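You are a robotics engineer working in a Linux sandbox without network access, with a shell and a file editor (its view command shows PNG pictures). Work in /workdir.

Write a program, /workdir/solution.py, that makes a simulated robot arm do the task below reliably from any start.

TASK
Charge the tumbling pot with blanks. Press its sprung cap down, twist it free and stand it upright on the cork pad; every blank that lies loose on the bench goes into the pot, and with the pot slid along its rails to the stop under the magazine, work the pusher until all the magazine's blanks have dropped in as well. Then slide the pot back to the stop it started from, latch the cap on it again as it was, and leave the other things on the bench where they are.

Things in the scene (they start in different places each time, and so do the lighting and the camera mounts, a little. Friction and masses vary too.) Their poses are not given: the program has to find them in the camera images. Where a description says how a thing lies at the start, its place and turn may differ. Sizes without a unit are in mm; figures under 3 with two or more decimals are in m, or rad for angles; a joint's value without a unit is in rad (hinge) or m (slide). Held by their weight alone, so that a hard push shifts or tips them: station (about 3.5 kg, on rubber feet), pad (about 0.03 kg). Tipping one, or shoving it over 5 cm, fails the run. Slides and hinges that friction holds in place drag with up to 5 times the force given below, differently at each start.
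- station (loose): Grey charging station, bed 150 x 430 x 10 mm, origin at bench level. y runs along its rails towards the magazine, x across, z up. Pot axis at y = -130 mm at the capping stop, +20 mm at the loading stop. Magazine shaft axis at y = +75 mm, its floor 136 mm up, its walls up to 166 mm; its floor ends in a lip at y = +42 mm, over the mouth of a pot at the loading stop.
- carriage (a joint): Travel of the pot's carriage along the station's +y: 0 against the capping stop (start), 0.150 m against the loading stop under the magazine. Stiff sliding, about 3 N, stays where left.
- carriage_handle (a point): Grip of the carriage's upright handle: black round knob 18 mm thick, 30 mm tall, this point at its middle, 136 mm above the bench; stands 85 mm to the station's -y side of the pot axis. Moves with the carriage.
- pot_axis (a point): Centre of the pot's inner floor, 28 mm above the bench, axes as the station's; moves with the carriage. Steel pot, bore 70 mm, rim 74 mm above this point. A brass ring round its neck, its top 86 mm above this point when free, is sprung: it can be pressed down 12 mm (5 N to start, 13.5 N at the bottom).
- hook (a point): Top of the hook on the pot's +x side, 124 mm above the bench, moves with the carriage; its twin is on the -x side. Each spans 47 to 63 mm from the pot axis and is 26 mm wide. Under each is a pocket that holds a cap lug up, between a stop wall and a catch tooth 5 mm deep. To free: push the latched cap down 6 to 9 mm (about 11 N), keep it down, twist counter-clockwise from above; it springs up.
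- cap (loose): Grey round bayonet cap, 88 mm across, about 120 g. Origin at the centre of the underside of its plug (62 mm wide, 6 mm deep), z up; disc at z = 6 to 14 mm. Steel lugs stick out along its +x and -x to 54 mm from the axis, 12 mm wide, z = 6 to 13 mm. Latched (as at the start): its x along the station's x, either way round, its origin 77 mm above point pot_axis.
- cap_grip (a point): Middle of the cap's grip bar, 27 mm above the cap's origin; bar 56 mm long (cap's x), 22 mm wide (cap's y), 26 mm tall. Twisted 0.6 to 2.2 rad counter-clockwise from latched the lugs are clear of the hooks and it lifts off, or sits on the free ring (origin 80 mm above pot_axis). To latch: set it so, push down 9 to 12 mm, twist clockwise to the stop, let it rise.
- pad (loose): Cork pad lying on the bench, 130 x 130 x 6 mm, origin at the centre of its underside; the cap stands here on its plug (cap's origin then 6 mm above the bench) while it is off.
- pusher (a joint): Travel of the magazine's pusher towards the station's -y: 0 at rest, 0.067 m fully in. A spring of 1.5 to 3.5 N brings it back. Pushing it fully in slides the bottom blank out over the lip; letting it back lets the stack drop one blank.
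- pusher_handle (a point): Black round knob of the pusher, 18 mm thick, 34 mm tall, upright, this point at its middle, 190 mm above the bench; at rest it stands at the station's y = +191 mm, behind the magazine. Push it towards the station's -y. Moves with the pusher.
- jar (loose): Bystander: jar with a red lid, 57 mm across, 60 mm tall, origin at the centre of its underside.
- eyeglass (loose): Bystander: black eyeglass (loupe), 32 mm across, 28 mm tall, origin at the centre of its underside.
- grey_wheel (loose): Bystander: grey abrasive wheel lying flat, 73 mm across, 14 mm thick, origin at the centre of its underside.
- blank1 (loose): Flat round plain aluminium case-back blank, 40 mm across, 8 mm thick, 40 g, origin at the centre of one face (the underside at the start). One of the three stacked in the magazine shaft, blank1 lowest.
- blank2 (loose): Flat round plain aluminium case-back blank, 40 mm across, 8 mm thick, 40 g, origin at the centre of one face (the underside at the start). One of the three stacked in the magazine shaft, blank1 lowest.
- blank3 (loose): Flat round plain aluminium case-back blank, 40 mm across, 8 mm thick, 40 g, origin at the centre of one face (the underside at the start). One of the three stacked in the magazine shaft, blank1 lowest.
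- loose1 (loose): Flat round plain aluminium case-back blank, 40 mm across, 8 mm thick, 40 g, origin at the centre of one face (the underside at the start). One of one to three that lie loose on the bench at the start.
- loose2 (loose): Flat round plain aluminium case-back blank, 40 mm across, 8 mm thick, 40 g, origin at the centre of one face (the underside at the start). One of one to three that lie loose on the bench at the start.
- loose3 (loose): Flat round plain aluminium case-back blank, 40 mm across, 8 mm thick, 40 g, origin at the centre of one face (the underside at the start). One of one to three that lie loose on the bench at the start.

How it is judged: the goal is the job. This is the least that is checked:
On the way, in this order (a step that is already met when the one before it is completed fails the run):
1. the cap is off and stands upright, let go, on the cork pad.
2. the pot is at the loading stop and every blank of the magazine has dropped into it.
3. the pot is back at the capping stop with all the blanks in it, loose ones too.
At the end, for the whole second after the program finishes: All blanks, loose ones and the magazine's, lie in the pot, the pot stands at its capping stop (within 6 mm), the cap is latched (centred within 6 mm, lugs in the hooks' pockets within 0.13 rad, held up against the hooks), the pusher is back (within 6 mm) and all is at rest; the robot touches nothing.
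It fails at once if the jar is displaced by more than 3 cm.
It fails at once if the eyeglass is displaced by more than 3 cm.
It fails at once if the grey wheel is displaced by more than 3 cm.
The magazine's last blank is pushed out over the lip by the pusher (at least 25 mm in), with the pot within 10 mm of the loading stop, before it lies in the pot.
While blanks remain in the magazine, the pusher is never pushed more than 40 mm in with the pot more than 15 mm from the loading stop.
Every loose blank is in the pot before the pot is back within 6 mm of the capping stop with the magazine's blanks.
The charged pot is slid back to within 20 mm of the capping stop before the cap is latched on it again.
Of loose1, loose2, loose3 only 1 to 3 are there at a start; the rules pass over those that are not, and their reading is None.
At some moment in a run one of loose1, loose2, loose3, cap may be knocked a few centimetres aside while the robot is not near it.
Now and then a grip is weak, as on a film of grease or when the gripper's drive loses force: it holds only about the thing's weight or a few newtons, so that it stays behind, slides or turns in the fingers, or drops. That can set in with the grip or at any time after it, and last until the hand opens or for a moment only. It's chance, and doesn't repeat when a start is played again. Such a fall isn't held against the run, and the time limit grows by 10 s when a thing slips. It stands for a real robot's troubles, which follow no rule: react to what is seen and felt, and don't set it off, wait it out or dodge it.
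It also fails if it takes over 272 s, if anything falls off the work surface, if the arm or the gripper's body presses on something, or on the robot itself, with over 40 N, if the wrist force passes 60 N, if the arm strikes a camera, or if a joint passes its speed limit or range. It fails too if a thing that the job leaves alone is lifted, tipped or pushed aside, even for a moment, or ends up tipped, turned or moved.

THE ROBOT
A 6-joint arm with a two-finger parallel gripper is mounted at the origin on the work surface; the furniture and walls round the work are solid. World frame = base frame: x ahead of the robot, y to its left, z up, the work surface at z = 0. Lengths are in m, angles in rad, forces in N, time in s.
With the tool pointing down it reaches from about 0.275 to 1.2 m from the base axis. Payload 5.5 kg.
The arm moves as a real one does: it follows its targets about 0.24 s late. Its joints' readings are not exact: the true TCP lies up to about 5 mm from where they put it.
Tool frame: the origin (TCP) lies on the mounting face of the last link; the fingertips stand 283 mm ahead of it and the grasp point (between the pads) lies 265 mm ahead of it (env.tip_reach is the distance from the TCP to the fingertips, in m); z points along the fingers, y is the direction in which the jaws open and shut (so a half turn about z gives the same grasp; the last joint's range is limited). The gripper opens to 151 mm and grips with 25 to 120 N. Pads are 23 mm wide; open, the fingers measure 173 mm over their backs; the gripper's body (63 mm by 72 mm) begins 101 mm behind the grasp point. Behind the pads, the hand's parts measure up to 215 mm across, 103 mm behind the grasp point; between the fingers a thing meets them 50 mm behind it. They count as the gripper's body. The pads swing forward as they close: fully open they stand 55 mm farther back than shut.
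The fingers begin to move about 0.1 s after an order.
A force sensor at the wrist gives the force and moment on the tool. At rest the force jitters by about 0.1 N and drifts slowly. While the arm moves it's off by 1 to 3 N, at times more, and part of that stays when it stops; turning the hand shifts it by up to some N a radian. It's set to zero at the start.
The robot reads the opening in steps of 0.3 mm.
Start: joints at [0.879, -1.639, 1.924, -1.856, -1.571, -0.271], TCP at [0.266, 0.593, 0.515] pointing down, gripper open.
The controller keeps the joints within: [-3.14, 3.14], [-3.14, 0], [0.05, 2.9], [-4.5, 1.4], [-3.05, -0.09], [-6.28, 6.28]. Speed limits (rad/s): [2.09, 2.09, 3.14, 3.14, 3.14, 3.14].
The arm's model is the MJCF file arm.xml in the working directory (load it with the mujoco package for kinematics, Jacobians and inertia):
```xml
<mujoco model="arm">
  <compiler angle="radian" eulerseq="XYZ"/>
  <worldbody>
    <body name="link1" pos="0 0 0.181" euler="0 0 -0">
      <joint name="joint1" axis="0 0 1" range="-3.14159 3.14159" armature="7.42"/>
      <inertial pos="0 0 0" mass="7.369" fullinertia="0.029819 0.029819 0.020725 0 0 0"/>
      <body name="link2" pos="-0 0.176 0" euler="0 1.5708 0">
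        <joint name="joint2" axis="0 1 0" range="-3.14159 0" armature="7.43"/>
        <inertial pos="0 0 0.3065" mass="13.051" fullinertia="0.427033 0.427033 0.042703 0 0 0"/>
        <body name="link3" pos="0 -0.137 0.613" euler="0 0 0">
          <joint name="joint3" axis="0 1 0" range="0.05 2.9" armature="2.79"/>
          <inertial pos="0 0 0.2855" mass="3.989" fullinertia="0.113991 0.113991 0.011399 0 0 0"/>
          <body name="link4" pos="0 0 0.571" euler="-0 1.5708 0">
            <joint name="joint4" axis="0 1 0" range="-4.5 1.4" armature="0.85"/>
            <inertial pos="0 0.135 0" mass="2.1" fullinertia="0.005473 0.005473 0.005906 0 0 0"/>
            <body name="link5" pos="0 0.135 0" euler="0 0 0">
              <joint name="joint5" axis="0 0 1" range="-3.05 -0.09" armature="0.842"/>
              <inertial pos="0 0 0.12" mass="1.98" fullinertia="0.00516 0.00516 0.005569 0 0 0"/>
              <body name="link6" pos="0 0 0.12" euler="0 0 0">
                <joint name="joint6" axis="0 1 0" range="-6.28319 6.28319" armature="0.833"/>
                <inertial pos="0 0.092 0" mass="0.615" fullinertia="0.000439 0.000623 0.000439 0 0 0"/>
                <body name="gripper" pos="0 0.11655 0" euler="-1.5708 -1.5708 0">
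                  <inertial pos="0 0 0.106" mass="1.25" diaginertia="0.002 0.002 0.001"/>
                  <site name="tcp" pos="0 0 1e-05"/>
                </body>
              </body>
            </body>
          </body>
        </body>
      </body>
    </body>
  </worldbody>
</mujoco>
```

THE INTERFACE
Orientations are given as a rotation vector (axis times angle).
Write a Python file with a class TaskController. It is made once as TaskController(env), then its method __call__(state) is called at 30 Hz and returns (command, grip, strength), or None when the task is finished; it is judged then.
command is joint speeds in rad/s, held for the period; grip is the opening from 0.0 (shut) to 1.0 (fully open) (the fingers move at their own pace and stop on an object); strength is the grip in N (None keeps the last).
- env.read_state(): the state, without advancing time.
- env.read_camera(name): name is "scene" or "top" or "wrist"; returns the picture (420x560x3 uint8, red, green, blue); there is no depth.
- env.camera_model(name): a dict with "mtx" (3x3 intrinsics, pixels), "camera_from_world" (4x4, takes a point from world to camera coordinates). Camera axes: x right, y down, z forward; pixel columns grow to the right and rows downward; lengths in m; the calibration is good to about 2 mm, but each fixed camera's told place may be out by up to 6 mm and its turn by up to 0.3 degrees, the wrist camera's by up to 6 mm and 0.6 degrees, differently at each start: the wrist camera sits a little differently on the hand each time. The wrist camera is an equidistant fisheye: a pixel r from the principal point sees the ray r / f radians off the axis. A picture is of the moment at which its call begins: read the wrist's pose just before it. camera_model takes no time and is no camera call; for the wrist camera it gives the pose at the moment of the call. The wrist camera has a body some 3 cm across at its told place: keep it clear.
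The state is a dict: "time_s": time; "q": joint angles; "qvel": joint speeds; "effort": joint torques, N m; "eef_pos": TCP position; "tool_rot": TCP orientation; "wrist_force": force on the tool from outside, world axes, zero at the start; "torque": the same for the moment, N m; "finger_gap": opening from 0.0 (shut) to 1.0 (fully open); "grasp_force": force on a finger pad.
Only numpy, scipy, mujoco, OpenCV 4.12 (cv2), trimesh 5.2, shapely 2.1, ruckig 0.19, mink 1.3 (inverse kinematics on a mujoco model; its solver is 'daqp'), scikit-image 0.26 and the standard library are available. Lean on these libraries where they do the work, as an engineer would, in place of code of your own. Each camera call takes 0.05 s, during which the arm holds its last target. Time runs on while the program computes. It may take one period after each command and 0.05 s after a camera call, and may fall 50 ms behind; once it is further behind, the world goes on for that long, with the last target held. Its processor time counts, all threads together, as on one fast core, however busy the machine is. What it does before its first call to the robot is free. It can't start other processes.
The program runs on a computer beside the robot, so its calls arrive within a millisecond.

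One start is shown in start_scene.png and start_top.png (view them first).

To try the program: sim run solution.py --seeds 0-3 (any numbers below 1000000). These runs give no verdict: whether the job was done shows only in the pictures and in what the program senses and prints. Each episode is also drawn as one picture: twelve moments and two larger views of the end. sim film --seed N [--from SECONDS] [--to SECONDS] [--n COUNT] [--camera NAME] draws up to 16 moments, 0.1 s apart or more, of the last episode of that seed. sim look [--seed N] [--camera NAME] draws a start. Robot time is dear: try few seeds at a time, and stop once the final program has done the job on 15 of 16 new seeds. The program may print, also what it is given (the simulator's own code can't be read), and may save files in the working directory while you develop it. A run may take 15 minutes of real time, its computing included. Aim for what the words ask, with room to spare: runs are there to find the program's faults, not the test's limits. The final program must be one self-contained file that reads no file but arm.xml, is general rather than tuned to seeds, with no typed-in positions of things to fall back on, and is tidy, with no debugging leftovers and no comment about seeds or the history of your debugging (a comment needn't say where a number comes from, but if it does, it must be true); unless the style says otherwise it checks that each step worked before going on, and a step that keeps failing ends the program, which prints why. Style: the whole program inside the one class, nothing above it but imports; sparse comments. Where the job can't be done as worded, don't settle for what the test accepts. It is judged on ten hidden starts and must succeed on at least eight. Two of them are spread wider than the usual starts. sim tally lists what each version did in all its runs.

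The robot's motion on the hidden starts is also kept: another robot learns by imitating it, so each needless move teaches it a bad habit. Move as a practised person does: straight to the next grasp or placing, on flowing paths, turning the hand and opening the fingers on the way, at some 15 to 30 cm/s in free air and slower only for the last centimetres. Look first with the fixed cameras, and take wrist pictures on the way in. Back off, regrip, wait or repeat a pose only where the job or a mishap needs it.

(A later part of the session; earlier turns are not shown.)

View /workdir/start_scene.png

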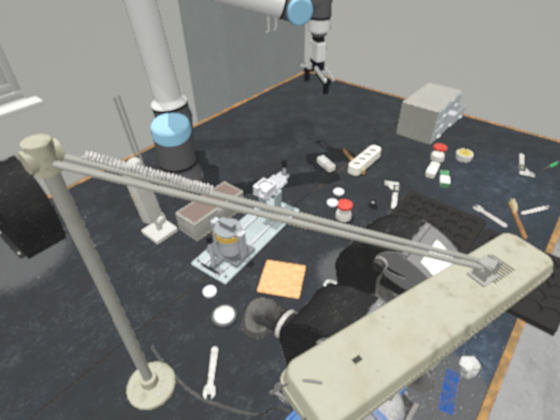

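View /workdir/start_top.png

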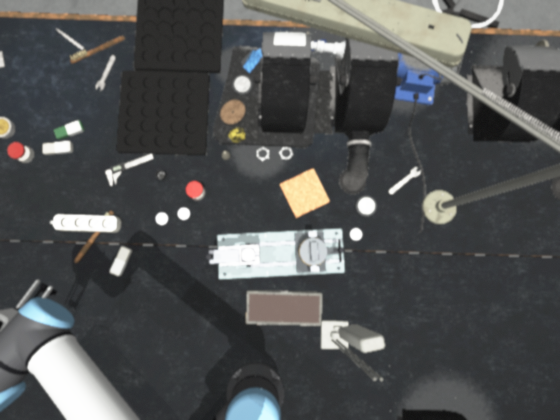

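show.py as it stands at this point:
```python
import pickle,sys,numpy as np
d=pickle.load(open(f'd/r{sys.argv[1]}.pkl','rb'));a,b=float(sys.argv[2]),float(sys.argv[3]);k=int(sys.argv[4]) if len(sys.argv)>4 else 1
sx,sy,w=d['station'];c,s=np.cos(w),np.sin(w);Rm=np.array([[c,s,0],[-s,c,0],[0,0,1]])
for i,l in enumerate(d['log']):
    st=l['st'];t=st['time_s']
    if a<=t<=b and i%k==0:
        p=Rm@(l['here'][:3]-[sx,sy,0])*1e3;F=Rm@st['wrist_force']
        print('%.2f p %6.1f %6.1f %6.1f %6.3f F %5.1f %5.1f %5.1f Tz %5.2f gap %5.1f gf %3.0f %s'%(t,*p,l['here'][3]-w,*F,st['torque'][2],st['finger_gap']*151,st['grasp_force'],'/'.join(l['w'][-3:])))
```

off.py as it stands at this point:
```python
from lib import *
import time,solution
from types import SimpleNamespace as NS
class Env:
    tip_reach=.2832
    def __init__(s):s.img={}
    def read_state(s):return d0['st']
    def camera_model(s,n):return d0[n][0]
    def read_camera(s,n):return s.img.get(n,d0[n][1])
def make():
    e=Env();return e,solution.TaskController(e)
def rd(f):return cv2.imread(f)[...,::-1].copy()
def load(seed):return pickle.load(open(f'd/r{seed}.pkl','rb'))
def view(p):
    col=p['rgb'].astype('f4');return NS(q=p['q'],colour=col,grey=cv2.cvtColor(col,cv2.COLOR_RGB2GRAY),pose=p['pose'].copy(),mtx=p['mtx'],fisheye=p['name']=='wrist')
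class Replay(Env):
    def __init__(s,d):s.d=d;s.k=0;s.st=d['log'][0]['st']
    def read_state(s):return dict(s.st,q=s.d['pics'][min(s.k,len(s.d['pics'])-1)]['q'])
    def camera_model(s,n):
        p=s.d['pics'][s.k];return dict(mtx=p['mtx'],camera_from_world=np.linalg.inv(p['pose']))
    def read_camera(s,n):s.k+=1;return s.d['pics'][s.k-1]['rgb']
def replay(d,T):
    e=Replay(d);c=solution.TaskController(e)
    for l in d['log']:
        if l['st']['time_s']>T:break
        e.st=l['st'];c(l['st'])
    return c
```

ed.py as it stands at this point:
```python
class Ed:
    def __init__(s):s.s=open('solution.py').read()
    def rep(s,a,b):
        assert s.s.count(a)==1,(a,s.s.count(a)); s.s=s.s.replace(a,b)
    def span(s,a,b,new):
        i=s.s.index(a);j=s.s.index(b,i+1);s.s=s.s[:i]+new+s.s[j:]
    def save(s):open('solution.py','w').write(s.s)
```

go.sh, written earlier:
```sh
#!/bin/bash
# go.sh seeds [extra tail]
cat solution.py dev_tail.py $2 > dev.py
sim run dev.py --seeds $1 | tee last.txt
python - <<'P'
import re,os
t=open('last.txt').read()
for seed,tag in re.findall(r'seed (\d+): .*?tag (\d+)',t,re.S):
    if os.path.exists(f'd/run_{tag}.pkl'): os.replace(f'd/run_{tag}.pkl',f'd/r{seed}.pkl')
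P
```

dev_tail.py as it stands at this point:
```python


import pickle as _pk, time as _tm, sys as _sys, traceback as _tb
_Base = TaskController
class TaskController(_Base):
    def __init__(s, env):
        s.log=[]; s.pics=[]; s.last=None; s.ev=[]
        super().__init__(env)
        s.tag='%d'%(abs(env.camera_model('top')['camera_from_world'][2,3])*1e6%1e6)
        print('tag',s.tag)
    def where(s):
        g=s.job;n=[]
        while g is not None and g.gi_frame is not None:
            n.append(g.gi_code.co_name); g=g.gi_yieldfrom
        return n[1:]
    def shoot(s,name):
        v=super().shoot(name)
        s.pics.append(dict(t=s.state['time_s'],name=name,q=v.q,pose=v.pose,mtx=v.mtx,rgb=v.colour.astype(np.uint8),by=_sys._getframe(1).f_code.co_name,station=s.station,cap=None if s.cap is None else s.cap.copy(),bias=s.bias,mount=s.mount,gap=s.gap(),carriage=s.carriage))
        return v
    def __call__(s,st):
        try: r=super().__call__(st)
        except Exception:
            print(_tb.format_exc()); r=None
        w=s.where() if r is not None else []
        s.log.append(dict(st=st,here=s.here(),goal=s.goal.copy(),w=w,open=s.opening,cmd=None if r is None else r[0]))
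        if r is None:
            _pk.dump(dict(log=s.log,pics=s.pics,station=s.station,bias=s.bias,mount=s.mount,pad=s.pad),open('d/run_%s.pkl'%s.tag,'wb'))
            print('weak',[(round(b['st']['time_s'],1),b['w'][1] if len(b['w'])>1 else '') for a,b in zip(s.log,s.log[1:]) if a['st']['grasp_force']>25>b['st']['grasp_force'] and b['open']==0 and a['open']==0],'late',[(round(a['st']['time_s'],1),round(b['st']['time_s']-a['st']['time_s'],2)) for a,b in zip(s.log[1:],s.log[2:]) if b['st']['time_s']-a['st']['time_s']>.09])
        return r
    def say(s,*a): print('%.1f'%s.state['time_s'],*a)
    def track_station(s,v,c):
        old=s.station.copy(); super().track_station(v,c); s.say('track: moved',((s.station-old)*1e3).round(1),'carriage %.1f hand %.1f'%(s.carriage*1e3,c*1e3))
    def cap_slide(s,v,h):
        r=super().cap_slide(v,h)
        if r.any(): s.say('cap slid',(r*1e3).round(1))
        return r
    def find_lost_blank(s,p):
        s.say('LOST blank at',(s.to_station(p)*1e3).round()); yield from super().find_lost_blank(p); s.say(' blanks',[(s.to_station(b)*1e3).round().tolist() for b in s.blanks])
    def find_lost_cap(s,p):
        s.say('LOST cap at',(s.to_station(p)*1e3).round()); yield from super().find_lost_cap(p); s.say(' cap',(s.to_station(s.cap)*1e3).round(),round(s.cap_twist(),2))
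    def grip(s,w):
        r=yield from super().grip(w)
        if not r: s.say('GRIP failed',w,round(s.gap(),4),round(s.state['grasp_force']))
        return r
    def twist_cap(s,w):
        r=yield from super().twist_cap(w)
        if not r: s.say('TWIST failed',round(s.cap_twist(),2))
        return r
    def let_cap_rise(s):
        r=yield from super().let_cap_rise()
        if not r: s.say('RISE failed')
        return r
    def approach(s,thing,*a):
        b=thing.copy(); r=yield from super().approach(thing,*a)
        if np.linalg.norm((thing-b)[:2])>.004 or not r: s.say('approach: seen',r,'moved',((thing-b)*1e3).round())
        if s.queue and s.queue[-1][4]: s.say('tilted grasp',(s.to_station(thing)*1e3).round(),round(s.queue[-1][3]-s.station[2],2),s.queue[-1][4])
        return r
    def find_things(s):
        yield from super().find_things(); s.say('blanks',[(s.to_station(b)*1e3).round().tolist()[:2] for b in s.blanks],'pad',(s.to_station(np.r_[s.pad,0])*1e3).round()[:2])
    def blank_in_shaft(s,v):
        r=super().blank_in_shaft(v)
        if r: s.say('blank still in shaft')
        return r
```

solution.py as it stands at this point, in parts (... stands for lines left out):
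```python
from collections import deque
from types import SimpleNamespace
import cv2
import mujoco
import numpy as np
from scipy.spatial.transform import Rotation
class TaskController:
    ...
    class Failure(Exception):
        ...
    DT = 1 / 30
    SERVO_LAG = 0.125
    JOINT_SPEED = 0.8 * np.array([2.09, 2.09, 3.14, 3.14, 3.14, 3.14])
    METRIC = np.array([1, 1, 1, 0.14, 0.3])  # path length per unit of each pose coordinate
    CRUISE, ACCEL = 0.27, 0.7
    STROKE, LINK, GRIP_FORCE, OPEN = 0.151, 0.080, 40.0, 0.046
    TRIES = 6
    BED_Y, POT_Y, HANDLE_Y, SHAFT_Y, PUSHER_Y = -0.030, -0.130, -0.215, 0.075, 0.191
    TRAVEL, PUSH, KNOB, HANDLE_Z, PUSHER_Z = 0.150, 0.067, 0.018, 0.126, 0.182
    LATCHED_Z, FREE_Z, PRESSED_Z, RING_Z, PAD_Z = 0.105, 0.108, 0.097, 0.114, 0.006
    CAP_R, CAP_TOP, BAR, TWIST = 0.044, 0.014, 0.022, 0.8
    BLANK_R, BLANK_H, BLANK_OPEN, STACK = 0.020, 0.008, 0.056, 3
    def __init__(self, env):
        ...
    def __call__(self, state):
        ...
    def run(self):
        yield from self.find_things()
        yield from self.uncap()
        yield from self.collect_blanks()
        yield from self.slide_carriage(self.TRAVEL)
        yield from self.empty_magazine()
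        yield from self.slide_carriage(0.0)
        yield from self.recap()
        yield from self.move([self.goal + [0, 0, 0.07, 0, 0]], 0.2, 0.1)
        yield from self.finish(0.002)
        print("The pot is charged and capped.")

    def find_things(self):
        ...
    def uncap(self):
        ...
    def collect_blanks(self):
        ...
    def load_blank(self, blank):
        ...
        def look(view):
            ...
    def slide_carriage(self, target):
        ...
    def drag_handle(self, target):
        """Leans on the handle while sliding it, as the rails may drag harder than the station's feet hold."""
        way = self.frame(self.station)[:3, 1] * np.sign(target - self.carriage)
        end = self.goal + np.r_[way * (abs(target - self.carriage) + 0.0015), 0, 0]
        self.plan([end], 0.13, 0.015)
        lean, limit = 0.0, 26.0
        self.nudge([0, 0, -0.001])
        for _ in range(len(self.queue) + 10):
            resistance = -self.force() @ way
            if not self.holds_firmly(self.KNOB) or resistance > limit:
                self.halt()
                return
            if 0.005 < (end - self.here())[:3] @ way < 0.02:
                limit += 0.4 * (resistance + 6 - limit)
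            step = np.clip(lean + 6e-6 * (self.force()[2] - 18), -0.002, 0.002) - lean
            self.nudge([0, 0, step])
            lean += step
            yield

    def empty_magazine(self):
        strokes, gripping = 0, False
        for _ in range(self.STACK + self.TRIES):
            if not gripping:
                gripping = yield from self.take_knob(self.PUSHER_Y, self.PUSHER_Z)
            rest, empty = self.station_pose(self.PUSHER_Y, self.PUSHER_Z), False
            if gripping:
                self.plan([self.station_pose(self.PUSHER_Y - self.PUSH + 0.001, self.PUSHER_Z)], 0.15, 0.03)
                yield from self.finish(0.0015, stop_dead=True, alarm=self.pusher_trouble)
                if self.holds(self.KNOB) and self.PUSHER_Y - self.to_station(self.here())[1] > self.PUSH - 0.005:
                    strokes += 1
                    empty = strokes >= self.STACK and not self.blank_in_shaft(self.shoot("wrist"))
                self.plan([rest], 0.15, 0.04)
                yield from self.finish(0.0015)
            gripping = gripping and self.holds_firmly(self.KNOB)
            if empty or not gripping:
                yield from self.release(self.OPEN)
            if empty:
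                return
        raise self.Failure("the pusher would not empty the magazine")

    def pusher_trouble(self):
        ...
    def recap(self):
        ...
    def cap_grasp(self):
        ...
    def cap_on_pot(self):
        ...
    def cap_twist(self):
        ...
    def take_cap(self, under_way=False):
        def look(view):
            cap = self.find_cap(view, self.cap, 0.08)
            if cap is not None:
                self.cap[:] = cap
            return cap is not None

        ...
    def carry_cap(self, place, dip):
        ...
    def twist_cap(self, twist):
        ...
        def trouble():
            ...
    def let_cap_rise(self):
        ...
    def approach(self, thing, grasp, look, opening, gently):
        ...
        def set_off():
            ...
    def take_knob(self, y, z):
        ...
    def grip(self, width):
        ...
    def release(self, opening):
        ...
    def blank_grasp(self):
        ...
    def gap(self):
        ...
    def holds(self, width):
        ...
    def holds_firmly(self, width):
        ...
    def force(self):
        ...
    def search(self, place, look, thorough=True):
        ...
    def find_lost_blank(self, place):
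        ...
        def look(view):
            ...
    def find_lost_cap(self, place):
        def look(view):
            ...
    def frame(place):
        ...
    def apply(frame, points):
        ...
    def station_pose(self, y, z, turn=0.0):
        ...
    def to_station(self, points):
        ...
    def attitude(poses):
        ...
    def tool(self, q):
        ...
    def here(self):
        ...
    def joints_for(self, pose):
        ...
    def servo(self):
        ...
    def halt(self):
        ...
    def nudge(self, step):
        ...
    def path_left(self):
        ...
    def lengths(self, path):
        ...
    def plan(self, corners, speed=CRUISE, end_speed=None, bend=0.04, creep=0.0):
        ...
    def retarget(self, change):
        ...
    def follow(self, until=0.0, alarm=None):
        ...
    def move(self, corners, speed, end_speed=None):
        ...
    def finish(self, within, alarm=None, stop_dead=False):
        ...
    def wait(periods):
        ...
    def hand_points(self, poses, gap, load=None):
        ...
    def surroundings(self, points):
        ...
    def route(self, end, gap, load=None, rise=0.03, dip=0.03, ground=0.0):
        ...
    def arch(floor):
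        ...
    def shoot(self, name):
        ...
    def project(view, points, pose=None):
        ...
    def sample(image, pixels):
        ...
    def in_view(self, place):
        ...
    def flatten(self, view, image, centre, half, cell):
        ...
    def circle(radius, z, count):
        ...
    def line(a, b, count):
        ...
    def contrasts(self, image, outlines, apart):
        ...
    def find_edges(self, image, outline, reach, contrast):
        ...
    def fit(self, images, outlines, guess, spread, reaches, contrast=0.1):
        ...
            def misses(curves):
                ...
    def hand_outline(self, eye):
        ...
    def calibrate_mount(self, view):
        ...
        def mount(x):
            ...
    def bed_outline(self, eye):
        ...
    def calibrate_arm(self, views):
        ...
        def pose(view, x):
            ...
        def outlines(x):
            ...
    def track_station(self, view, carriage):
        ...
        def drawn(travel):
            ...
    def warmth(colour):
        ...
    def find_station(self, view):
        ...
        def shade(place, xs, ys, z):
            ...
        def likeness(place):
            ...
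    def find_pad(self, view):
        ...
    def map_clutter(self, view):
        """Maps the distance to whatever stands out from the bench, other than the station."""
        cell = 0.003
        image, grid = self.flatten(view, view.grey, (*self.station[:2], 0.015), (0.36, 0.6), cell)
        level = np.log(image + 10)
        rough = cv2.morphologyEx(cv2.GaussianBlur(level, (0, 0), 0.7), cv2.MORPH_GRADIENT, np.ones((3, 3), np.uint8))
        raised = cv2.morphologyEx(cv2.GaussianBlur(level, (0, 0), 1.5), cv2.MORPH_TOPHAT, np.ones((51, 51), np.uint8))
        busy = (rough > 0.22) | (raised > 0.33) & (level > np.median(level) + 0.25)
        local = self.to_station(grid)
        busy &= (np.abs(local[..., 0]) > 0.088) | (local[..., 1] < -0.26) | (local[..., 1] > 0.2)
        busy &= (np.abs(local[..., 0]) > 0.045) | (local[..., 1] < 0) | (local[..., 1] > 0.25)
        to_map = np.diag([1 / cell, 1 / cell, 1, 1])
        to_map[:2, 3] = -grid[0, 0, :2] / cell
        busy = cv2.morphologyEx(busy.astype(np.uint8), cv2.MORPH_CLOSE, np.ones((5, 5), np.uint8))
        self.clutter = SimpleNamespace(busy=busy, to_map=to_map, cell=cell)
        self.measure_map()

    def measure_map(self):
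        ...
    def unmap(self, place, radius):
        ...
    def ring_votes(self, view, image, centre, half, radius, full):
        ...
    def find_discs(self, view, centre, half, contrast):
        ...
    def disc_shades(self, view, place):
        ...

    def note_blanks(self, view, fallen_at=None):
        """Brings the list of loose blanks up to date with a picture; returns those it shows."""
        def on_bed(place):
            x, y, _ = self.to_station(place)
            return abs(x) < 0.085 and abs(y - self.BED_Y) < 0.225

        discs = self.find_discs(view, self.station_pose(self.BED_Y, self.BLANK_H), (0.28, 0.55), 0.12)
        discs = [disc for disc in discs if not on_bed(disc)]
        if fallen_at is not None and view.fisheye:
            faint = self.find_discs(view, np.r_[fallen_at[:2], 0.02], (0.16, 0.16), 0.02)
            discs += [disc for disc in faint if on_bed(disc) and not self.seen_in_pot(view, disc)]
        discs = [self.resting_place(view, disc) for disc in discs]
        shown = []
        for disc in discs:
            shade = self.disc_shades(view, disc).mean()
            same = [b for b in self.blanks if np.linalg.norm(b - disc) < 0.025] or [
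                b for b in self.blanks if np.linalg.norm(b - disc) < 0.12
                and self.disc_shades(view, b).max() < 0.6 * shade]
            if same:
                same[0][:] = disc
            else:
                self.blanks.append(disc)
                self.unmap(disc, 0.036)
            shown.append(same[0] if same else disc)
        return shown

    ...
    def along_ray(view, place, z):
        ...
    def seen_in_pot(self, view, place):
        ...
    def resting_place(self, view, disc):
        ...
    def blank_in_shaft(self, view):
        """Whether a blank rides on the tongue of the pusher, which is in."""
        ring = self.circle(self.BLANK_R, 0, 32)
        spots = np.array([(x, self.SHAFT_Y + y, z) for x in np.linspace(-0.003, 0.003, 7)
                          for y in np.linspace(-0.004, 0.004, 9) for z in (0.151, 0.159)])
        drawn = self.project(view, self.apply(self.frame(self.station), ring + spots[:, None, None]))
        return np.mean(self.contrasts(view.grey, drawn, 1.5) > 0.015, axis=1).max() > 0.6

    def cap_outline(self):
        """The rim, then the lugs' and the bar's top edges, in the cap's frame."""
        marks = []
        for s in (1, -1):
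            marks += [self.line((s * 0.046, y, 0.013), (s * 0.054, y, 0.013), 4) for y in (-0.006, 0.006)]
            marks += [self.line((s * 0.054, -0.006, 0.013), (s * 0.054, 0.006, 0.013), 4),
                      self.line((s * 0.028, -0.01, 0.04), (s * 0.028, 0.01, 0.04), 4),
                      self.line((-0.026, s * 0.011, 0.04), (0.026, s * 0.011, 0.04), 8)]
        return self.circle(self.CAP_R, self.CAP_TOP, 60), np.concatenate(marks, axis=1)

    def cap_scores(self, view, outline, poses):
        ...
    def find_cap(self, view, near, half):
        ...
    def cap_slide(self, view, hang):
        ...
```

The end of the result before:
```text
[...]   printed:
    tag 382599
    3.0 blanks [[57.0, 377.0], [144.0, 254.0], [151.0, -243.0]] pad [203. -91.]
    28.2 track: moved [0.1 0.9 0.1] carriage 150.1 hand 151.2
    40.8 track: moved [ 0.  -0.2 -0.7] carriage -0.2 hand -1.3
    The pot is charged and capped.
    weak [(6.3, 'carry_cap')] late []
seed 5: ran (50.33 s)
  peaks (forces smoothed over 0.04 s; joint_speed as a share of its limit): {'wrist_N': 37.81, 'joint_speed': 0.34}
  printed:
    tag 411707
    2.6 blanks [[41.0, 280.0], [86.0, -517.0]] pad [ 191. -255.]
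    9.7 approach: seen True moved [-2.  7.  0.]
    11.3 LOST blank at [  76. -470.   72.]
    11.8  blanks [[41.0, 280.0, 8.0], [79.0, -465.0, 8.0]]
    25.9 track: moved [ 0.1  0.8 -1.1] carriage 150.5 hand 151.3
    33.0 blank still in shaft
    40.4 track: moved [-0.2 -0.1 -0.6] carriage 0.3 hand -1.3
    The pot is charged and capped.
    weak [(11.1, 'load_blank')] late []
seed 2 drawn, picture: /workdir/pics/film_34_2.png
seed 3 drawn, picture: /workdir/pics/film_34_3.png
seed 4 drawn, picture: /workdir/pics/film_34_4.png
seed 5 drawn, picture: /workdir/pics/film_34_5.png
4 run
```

```bash
cd /workdir; cat > ph.py <<'E'
import pickle,sys,numpy as np
for s in sys.argv[1:]:
    d=pickle.load(open(f'd/r{s}.pkl','rb'));o=[]
    for l in d['log']:
        w=([x for x in l['w'] if x not in('follow','wait','finish','move')] or [''])[-1];f=np.linalg.norm(l['st']['wrist_force'])
        if not o or o[-1][1]!=w:o.append([l['st']['time_s'],w,0])
        o[-1][2]=max(o[-1][2],f)
    print(s,', '.join('%.1f %s %.0f'%tuple(x) for x in o))
E
python ph.py 3 5; python show.py 3 27.2 29.4 2 | cut -c1-80; python show.py 3 47 51 3 | cut -c1-110
cat > t4.py <<'E'
from off import *
import sys
e,c=make();ims=[]
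for s in sys.argv[1:]:
    d=load(s)
    for p in d['pics']:
        if p['by']=='empty_magazine' and c.tool(p['q'])[2,3]>0:
            c.station=p['station'];v=view(p);T=c.tool(p['q']+p['bias'])
            if c.to_station(T[:3,3])[1]>.15:continue
            ring=c.circle(.02,0,32);spots=np.array([(x,.075+y,z) for x in np.linspace(-.003,.003,7) for y in np.linspace(-.004,.004,9) for z in (.151,.159)])
            dr=c.project(v,c.apply(c.frame(c.station),ring+spots[:,None,None]));f=c.contrasts(v.grey,dr,1.5);sc=np.mean(f>.015,1);k=sc.argmax()
            im,_=c.flatten(v,v.colour,c.station_pose(.075,.151),(.05,.05),.0005);im=im[...,::-1].astype('u1').copy();cv2.putText(im,f'{s} {sc[k]:.2f} {(spots[k]*1e3).round()}',(0,12),0,.4,(0,0,255));ims.append(im)
ims+=[ims[0]*0]*7;cv2.imwrite('m.png',np.vstack([np.hstack(ims[i:i+8]) for i in range(0,len(ims)-7,8)]))
E
python t4.py 0 1 2 3 4 5
```

View /workdir/m.png

View /workdir/pics/film_34_3.png

```text
3 0.0 find_things 3, 3.1 grip 6, 4.5 twist_cap 11, 6.0 carry_cap 10, 8.2 release 2, 8.4 approach 4, 10.3 grip 25, 11.3 load_blank 4, 13.2 release 2, 13.3 approach 4, 15.6 grip 28, 16.6 load_blank 5, 19.3 release 2, 19.4 approach 4, 21.8 grip 26, 22.7 load_blank 5, 25.5 release 2, 25.6 grip 15, 27.3 drag_handle 35, 29.1 slide_carriage 24, 29.3 grip 13, 31.6 empty_magazine 12, 37.4 release 6, 37.6 grip 14, 39.9 drag_handle 39, 41.6 slide_carriage 21, 41.8 approach 4, 43.7 grip 14, 45.1 carry_cap 4, 47.3 twist_cap 11, 49.3 let_cap_rise 11, 50.0 release 5, 50.2  2
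5 0.0 find_things 3, 2.6 grip 6, 4.0 twist_cap 11, 5.6 carry_cap 10, 7.8 release 2, 8.0 approach 5, 9.7 grip 26, 10.6 load_blank 5, 11.3 search 3, 11.8 approach 4, 12.6 grip 26, 13.6 load_blank 5, 15.8 release 2, 15.9 approach 5, 18.3 grip 26, 19.3 load_blank 5, 22.1 release 2, 22.3 grip 20, 23.9 drag_handle 31, 25.8 slide_carriage 20, 25.9 grip 14, 28.2 empty_magazine 10, 35.9 release 5, 36.2 grip 18, 38.4 drag_handle 37, 40.2 slide_carriage 22, 40.4 approach 3, 41.8 grip 28, 42.8 carry_cap 21, 45.0 twist_cap 11, 47.0 let_cap_rise 10, 48.0 release 3, 48.2  2
27.22 p   -0.5 -215.4  125.9  0.001 F   0.3  -0.7  -0.4 Tz -0.01 gap  21.0 gf   
27.28 p   -0.4 -215.4  126.2  0.001 F  -3.4   2.8   6.9 Tz -0.01 gap  15.4 gf  4
27.35 p   -0.4 -215.4  126.2  0.001 F  -2.5   1.8   5.9 Tz -0.01 gap  15.4 gf  4
27.42 p   -0.4 -215.4  126.1  0.001 F  -3.3   2.2   8.4 Tz -0.00 gap  15.4 gf  4
27.48 p   -0.3 -215.3  126.1  0.001 F  -5.2   0.0  11.8 Tz -0.01 gap  15.4 gf  4
27.55 p   -0.3 -214.7  126.1  0.000 F  -5.6 -15.5   5.1 Tz -0.02 gap  15.4 gf  4
27.62 p   -0.2 -211.9  126.1  0.000 F  -5.5 -15.8   7.5 Tz -0.01 gap  15.4 gf  4
27.68 p   -0.2 -206.1  126.1 -0.000 F  -8.7 -16.1  11.6 Tz -0.01 gap  15.4 gf  4
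27.75 p   -0.2 -198.5  126.1 -0.000 F -11.5 -14.4  14.8 Tz -0.02 gap  15.4 gf  4
27.82 p   -0.1 -190.1  126.1 -0.000 F -12.6 -14.7  17.5 Tz -0.02 gap  15.4 gf  4
27.88 p   -0.1 -181.5  126.0 -0.000 F -14.1 -13.4  18.5 Tz -0.03 gap  15.4 gf  4
27.95 p   -0.0 -172.8  126.0 -0.000 F -14.8 -13.9  19.8 Tz -0.03 gap  15.4 gf  4
28.02 p   -0.0 -164.1  126.1 -0.000 F -16.2 -13.6  20.8 Tz -0.04 gap  15.4 gf  4
28.08 p   -0.0 -155.4  126.1 -0.000 F -16.1 -14.3  22.6 Tz -0.04 gap  15.4 gf  4
28.15 p   -0.0 -146.7  126.1 -0.000 F -16.5 -13.9  22.4 Tz -0.04 gap  15.4 gf  4
28.22 p   -0.0 -138.0  126.1 -0.000 F -17.7 -14.0  23.2 Tz -0.05 gap  15.4 gf  4
28.28 p   -0.0 -129.3  126.1 -0.000 F -18.1 -14.0  24.4 Tz -0.05 gap  15.4 gf  4
28.35 p   -0.0 -120.6  126.1 -0.000 F -18.9 -13.7  25.6 Tz -0.05 gap  15.4 gf  4
28.42 p   -0.0 -111.9  126.2 -0.000 F -17.6 -13.4  25.3 Tz -0.04 gap  15.4 gf  4
28.48 p   -0.0 -103.2  126.2 -0.000 F -18.2 -13.0  24.3 Tz -0.04 gap  15.4 gf  4
28.55 p   -0.1  -94.7  126.2  0.000 F -17.8 -13.2  23.4 Tz -0.04 gap  15.4 gf  4
28.62 p   -0.1  -86.7  126.2  0.000 F -17.4 -12.8  22.6 Tz -0.04 gap  15.4 gf  4
28.68 p   -0.1  -79.8  126.3  0.000 F -16.9 -11.8  22.2 Tz -0.04 gap  15.4 gf  4
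28.75 p   -0.1  -74.3  126.3  0.000 F -14.9 -12.1  21.3 Tz -0.03 gap  15.4 gf  4
28.82 p   -0.2  -70.4  126.3  0.000 F -14.5 -11.7  19.9 Tz -0.03 gap  15.4 gf  4
28.88 p   -0.2  -67.9  126.4  0.000 F -12.9 -11.7  18.5 Tz -0.03 gap  15.4 gf  4
28.95 p   -0.2  -66.5  126.4  0.000 F -12.3 -12.8  17.8 Tz -0.03 gap  15.4 gf  4
29.02 p   -0.2  -65.8  126.4  0.000 F -11.6 -12.5  17.3 Tz -0.03 gap  15.4 gf  4
29.08 p   -0.2  -65.4  126.4  0.000 F -11.5 -12.7  17.0 Tz -0.02 gap  15.4 gf  4
29.15 p   -0.2  -65.4  126.4  0.000 F -11.4 -12.7  16.6 Tz -0.02 gap  15.4 gf  4
29.22 p   -0.2  -65.4  126.4  0.000 F -11.3 -12.5  16.6 Tz -0.02 gap  15.4 gf  4
29.28 p   -0.4  -64.4  125.7  0.000 F   0.2  -0.3  -0.1 Tz -0.00 gap  24.5 gf   
29.40 p   -0.6  -63.8  125.2  0.001 F  -0.1  -0.6   0.1 Tz -0.00 gap  43.1 gf   
47.05 p   -0.8 -130.8  134.5  0.800 F   0.7  -0.2  -2.1 Tz -0.00 gap  20.3 gf  40 recap/carry_cap/finish
47.15 p   -0.6 -130.3  128.2  0.800 F   0.6  -0.5  -2.5 Tz -0.00 gap  20.3 gf  40 recap/carry_cap/finish
47.25 p   -0.4 -130.1  124.7  0.800 F  -0.0  -0.3  -1.0 Tz -0.00 gap  20.3 gf  40 recap/carry_cap/finish
47.35 p   -0.1 -130.2  123.4  0.800 F  -0.9  -0.2   3.1 Tz  0.03 gap  20.3 gf  41 twist_cap/twist_cap/finish
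47.45 p    0.1 -130.2  123.1  0.800 F  -1.0  -0.2   3.6 Tz  0.04 gap  20.3 gf  41 twist_cap/twist_cap/finish
47.55 p    0.2 -130.2  122.6  0.800 F  -1.0  -0.1   3.7 Tz  0.04 gap  20.3 gf  41 twist_cap/twist_cap/finish
47.65 p    0.2 -130.2  121.2  0.800 F  -1.4  -0.6   4.9 Tz  0.04 gap  20.3 gf  41 twist_cap/twist_cap/finish
47.75 p    0.3 -130.2  119.0  0.800 F  -1.2  -0.3   6.5 Tz  0.06 gap  20.3 gf  41 twist_cap/twist_cap/finish
47.85 p    0.3 -130.3  116.7  0.800 F  -1.5  -0.1   8.0 Tz  0.06 gap  20.3 gf  41 twist_cap/twist_cap/finish
47.95 p    0.4 -130.3  114.6  0.800 F  -1.4   0.4   9.0 Tz  0.07 gap  20.3 gf  42 twist_cap/twist_cap/finish
48.05 p    0.4 -130.4  113.3  0.800 F  -2.0   0.2   9.7 Tz  0.07 gap  20.3 gf  42 twist_cap/twist_cap/finish
48.15 p    0.5 -130.4  112.7  0.800 F  -2.2   0.3  10.3 Tz  0.08 gap  20.3 gf  42 twist_cap/twist_cap/finish
48.25 p    0.5 -130.4  112.6  0.794 F  -2.2   0.4  10.6 Tz  0.11 gap  20.3 gf  42 twist_cap/twist_cap/finish
48.35 p    0.5 -130.4  112.7  0.760 F  -1.6   1.1  10.3 Tz  0.11 gap  20.3 gf  42 twist_cap/twist_cap/finish
48.45 p    0.5 -130.4  112.7  0.683 F  -1.9   1.8   9.9 Tz  0.11 gap  20.3 gf  42 twist_cap/twist_cap/finish
48.55 p    0.5 -130.3  112.7  0.582 F  -1.8   2.0   9.9 Tz  0.11 gap  20.3 gf  42 twist_cap/twist_cap/finish
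48.65 p    0.6 -130.3  112.7  0.475 F  -2.0   0.8   9.9 Tz  0.10 gap  20.3 gf  42 twist_cap/twist_cap/finish
48.75 p    0.6 -130.3  112.7  0.367 F  -1.4   1.0  10.4 Tz  0.10 gap  20.3 gf  42 twist_cap/twist_cap/finish
48.85 p    0.6 -130.3  112.7  0.261 F  -0.5   1.9  10.4 Tz  0.10 gap  20.3 gf  42 twist_cap/twist_cap/finish
48.95 p    0.5 -130.3  112.7  0.163 F  -3.1   1.7   9.9 Tz  0.12 gap  20.3 gf  42 twist_cap/twist_cap/finish
49.05 p    0.4 -130.2  112.6  0.084 F  -3.2   2.1   9.8 Tz  0.12 gap  20.3 gf  42 twist_cap/twist_cap/finish
49.15 p    0.4 -130.2  112.6  0.030 F  -2.6   1.2  10.0 Tz  0.11 gap  20.3 gf  42 twist_cap/twist_cap/finish
49.25 p    0.4 -130.2  112.6 -0.000 F  -2.8   1.5  10.8 Tz  0.11 gap  20.3 gf  42 twist_cap/twist_cap/finish
49.35 p    0.4 -130.2  112.6 -0.015 F  -2.9   1.8  10.6 Tz  0.13 gap  20.3 gf  42 let_cap_rise/let_cap_rise/fi
49.45 p    0.4 -130.2  112.7 -0.020 F  -2.7   1.8  10.7 Tz  0.12 gap  20.3 gf  42 let_cap_rise/let_cap_rise/fi
49.55 p    0.4 -130.2  113.1 -0.021 F  -2.2   1.5  10.0 Tz  0.10 gap  20.3 gf  42 let_cap_rise/let_cap_rise/fi
49.65 p    0.4 -130.2  114.6 -0.020 F  -1.6   1.2   9.0 Tz  0.10 gap  20.3 gf  41 let_cap_rise/let_cap_rise/fi
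49.75 p    0.4 -130.2  116.8 -0.020 F  -1.1   1.0   7.3 Tz  0.08 gap  20.3 gf  41 let_cap_rise/let_cap_rise/fi
49.85 p    0.4 -130.2  118.9 -0.020 F  -0.7   0.8   6.0 Tz  0.05 gap  20.3 gf  41 let_cap_rise/let_cap_rise/fi
49.95 p    0.2 -130.1  120.0 -0.020 F  -0.2  -2.0  -1.0 Tz  0.03 gap  20.3 gf  40 let_cap_rise/let_cap_rise/fi
50.05 p    0.0 -130.1  120.4 -0.020 F  -0.1  -3.0  -3.3 Tz  0.02 gap  20.3 gf  40 let_cap_rise/let_cap_rise/re
50.15 p   -0.0 -130.1  120.4 -0.020 F   0.6  -3.5  -4.0 Tz  0.03 gap  20.3 gf  40 let_cap_rise/let_cap_rise/re
50.25 p   -0.0 -130.0  120.5 -0.020 F   0.1  -0.7   0.0 Tz -0.01 gap  34.7 gf   0 move/follow
50.35 p   -0.0 -130.0  120.5 -0.020 F   0.1  -0.7  -0.2 Tz -0.00 gap  45.9 gf   0 move/follow
50.45 p   -0.1 -129.9  121.2 -0.020 F   0.3  -1.2  -0.8 Tz -0.01 gap  45.9 gf   0 move/follow
50.55 p   -0.2 -129.8  126.1 -0.020 F  -0.0  -0.4  -1.4 Tz -0.01 gap  45.9 gf   0 move/follow
50.65 p   -0.1 -130.0  138.3 -0.020 F   0.6   0.1  -1.4 Tz -0.01 gap  45.9 gf   0 move/follow
50.75 p    0.3 -130.3  154.2 -0.020 F  -0.4  -0.6   0.2 Tz -0.00 gap  45.9 gf   0 move/follow
50.85 p    0.5 -130.4  168.7 -0.020 F  -0.3  -1.1   0.6 Tz -0.01 gap  45.9 gf   0 finish
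50.95 p    0.4 -130.3  180.1 -0.020 F   0.4   0.1   0.8 Tz -0.01 gap  45.9 gf   0 finish
```

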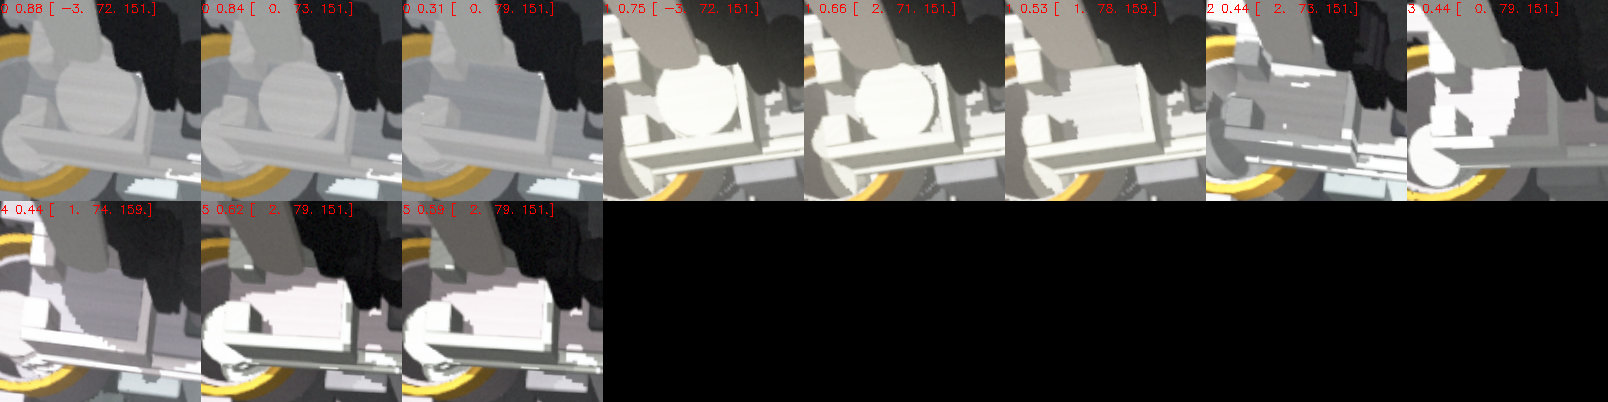

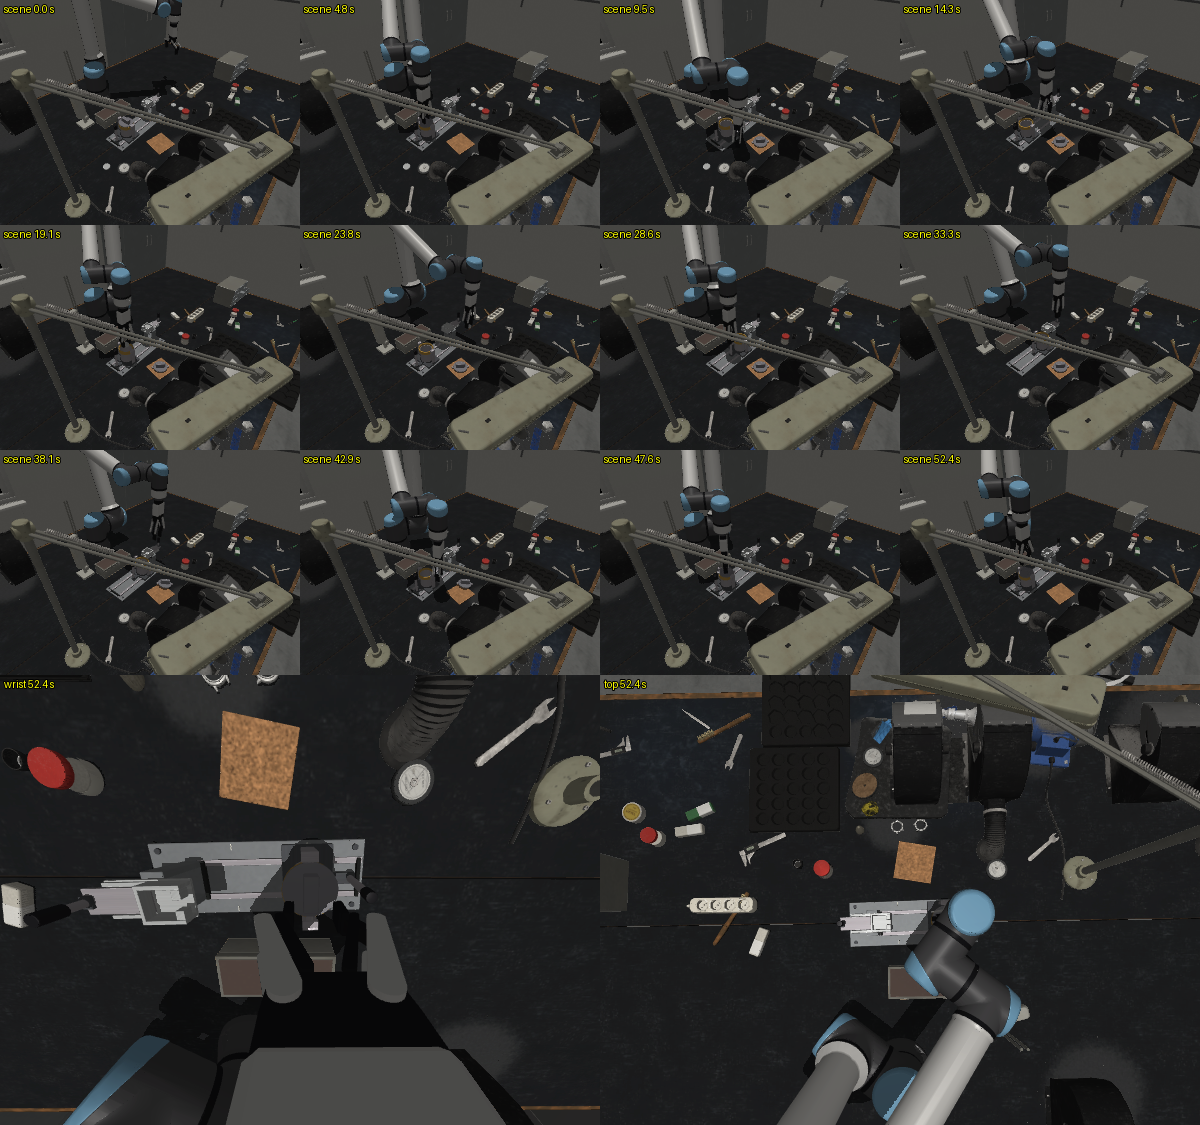

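```bash
cd /workdir; python - <<'E'
from ed import Ed
e=Ed()
e.span("        way = self.frame(self.station)[:3, 1] * np.sign","    def empty_magazine",'''        across, way = self.frame(self.station)[:3, :2].T * [[1], [np.sign(target - self.carriage)]]
        end = self.goal + np.r_[way * (abs(target - self.carriage) + 0.0015), 0, 0]
        self.plan([end], 0.13, 0.015)
        # Under an upward force the arm gives outwards as well as upwards.
        down = np.r_[-0.5 * self.goal[:2] / np.linalg.norm(self.goal[:2]), -1]
        lean, limit = 0.0012 * down, 26.0
        self.nudge(lean)
        for _ in range(len(self.queue) + 10):
            force = self.force()
            if not self.holds_firmly(self.KNOB) or -force @ way > limit:
                self.halt()
                return
            if 0.005 < (end - self.here())[:3] @ way < 0.02:
                limit += 0.4 * (6 - force @ way - limit)
            step = np.clip(lean + 5e-6 * ((16 - force[2]) * down + force @ across * across), -0.003, 0.003) - lean
            self.nudge(step)
            lean = lean + step
            yield

''')
e.span('''        ring = self.circle(self.BLANK_R, 0, 32)
        spots = np.array([(x, self.SHAFT_Y''',"    def cap_outline",'''        # Its edge shows against the tongue in the three corners of the shaft that the hand leaves free.
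        arcs = self.circle(self.BLANK_R, 0, 72)[:, np.r_[9:16, 56:63, 44:51]]
        spots = np.array([(x, self.SHAFT_Y + y, z) for x in np.linspace(-0.003, 0.003, 7)
                          for y in np.linspace(-0.004, 0.004, 9) for z in (0.151, 0.159)])
        drawn = self.project(view, self.apply(self.frame(self.station), arcs + spots[:, None, None]))
        shown = self.contrasts(view.grey, drawn, 1.2).reshape(len(spots), 3, -1) > 0.015
        return shown.mean(axis=2).min(axis=1).max() > 0.8

''')
e.rep("self.find_cap(view, self.cap, 0.08)","self.find_cap(view, self.cap, 0.11)")
e.rep("(0.28, 0.55), 0.12)","(0.3, 0.62), 0.12)")
e.rep("(0.36, 0.6), cell)","(0.36, 0.68), cell)")
e.rep("empty = strokes >= self.STACK and not self.blank_in_shaft(self.shoot(\"wrist\"))","empty = not self.blank_in_shaft(self.shoot(\"wrist\")) and strokes >= self.STACK")
e.save()
t=open('t4.py').read()
a=t.index("            ring=c.circle");b=t.index("            im,_=")
t=t[:a]+"""            ring=c.circle(.02,0,72)[:,np.r_[9:16,56:63,44:51]];spots=np.array([(x,.075+y,z) for x in np.linspace(-.003,.003,7) for y in np.linspace(-.004,.004,9) for z in (.151,.159)])
            dr=c.project(v,c.apply(c.frame(c.station),ring+spots[:,None,None]));f=c.contrasts(v.grey,dr,1.2).reshape(len(spots),3,-1);sc=np.mean(f>.015,2).min(1);k=sc.argmax()
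"""+t[b:]
open('t4.py','w').write(t)
E
sed -i "s/        if r: s.say('blank still in shaft')/        s.say('shaft',r)/" dev_tail.py
./go.sh 18,14,28,21 || true; python ph.py 18
```

```text
seed 18: stopped at 11.28 s: the force at the wrist passed 60 N (11.28 s)
  peaks (forces smoothed over 0.04 s; joint_speed as a share of its limit): {'wrist_N': 64.52, 'joint_speed': 0.34}
  printed:
    tag 406209
    2.8 blanks [[-137.0, 189.0], [-2.0, 236.0], [232.0, -101.0]] pad [  99. -371.]
    10.0 approach: seen True moved [-2.  5.  0.]
seed 14: ran (22.53 s)
  peaks (forces smoothed over 0.04 s; joint_speed as a share of its limit): {'wrist_N': 11.27, 'joint_speed': 0.42}
  printed:
    tag 376993
    2.6 blanks [[60.0, 243.0]] pad [ 224. -152.]
    15.6 approach: seen False moved [0. 0. 0.]
    15.6 LOST blank at [-243.  166.    8.]
    Stopped at 21.1 s: a loose blank is lost
    weak [] late [(17.6, 0.13), (19.0, 0.13)]
seed 28: ran (50.15 s)
  peaks (forces smoothed over 0.04 s; joint_speed as a share of its limit): {'wrist_N': 34.71, 'joint_speed': 0.66}
  printed:
    tag 386199
    2.5 blanks [[-7.0, 261.0], [-161.0, 175.0], [81.0, -456.0]] pad [ 204. -225.]
    20.1 tilted grasp [ -7. 262.   8.] -0.94 -0.22
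    28.0 track: moved [0.  0.6 1. ] carriage 150.7 hand 151.3
    31.3 shaft True
    33.2 shaft True
    35.2 shaft False
    40.6 track: moved [ 0.  -0.2 -1.5] carriage -0.0 hand -1.3
    The pot is charged and capped.
    weak [] late []
seed 21: ran (2.52 s)
  peaks (forces smoothed over 0.04 s; joint_speed as a share of its limit): {'wrist_N': 1.82, 'joint_speed': 0.24}
  printed:
    tag 417549
    Stopped at 1.2 s: the wrist camera does not show the station where it was seen from above
    weak [] late []
seed 14 drawn, picture: /workdir/pics/film_38_14.png
seed 18 drawn, picture: /workdir/pics/film_38_18.png
seed 21 drawn, picture: /workdir/pics/film_38_21.png
seed 28 drawn, picture: /workdir/pics/film_38_28.png
4 run
Traceback (most recent call last):
  File "/workdir/ph.py", line 3, in <module>
    d=pickle.load(open(f'd/r{s}.pkl','rb'));o=[]
                  ~~~~^^^^^^^^^^^^^^^^^^^^
FileNotFoundError: [Errno 2] No such file or directory: 'd/r18.pkl'
```

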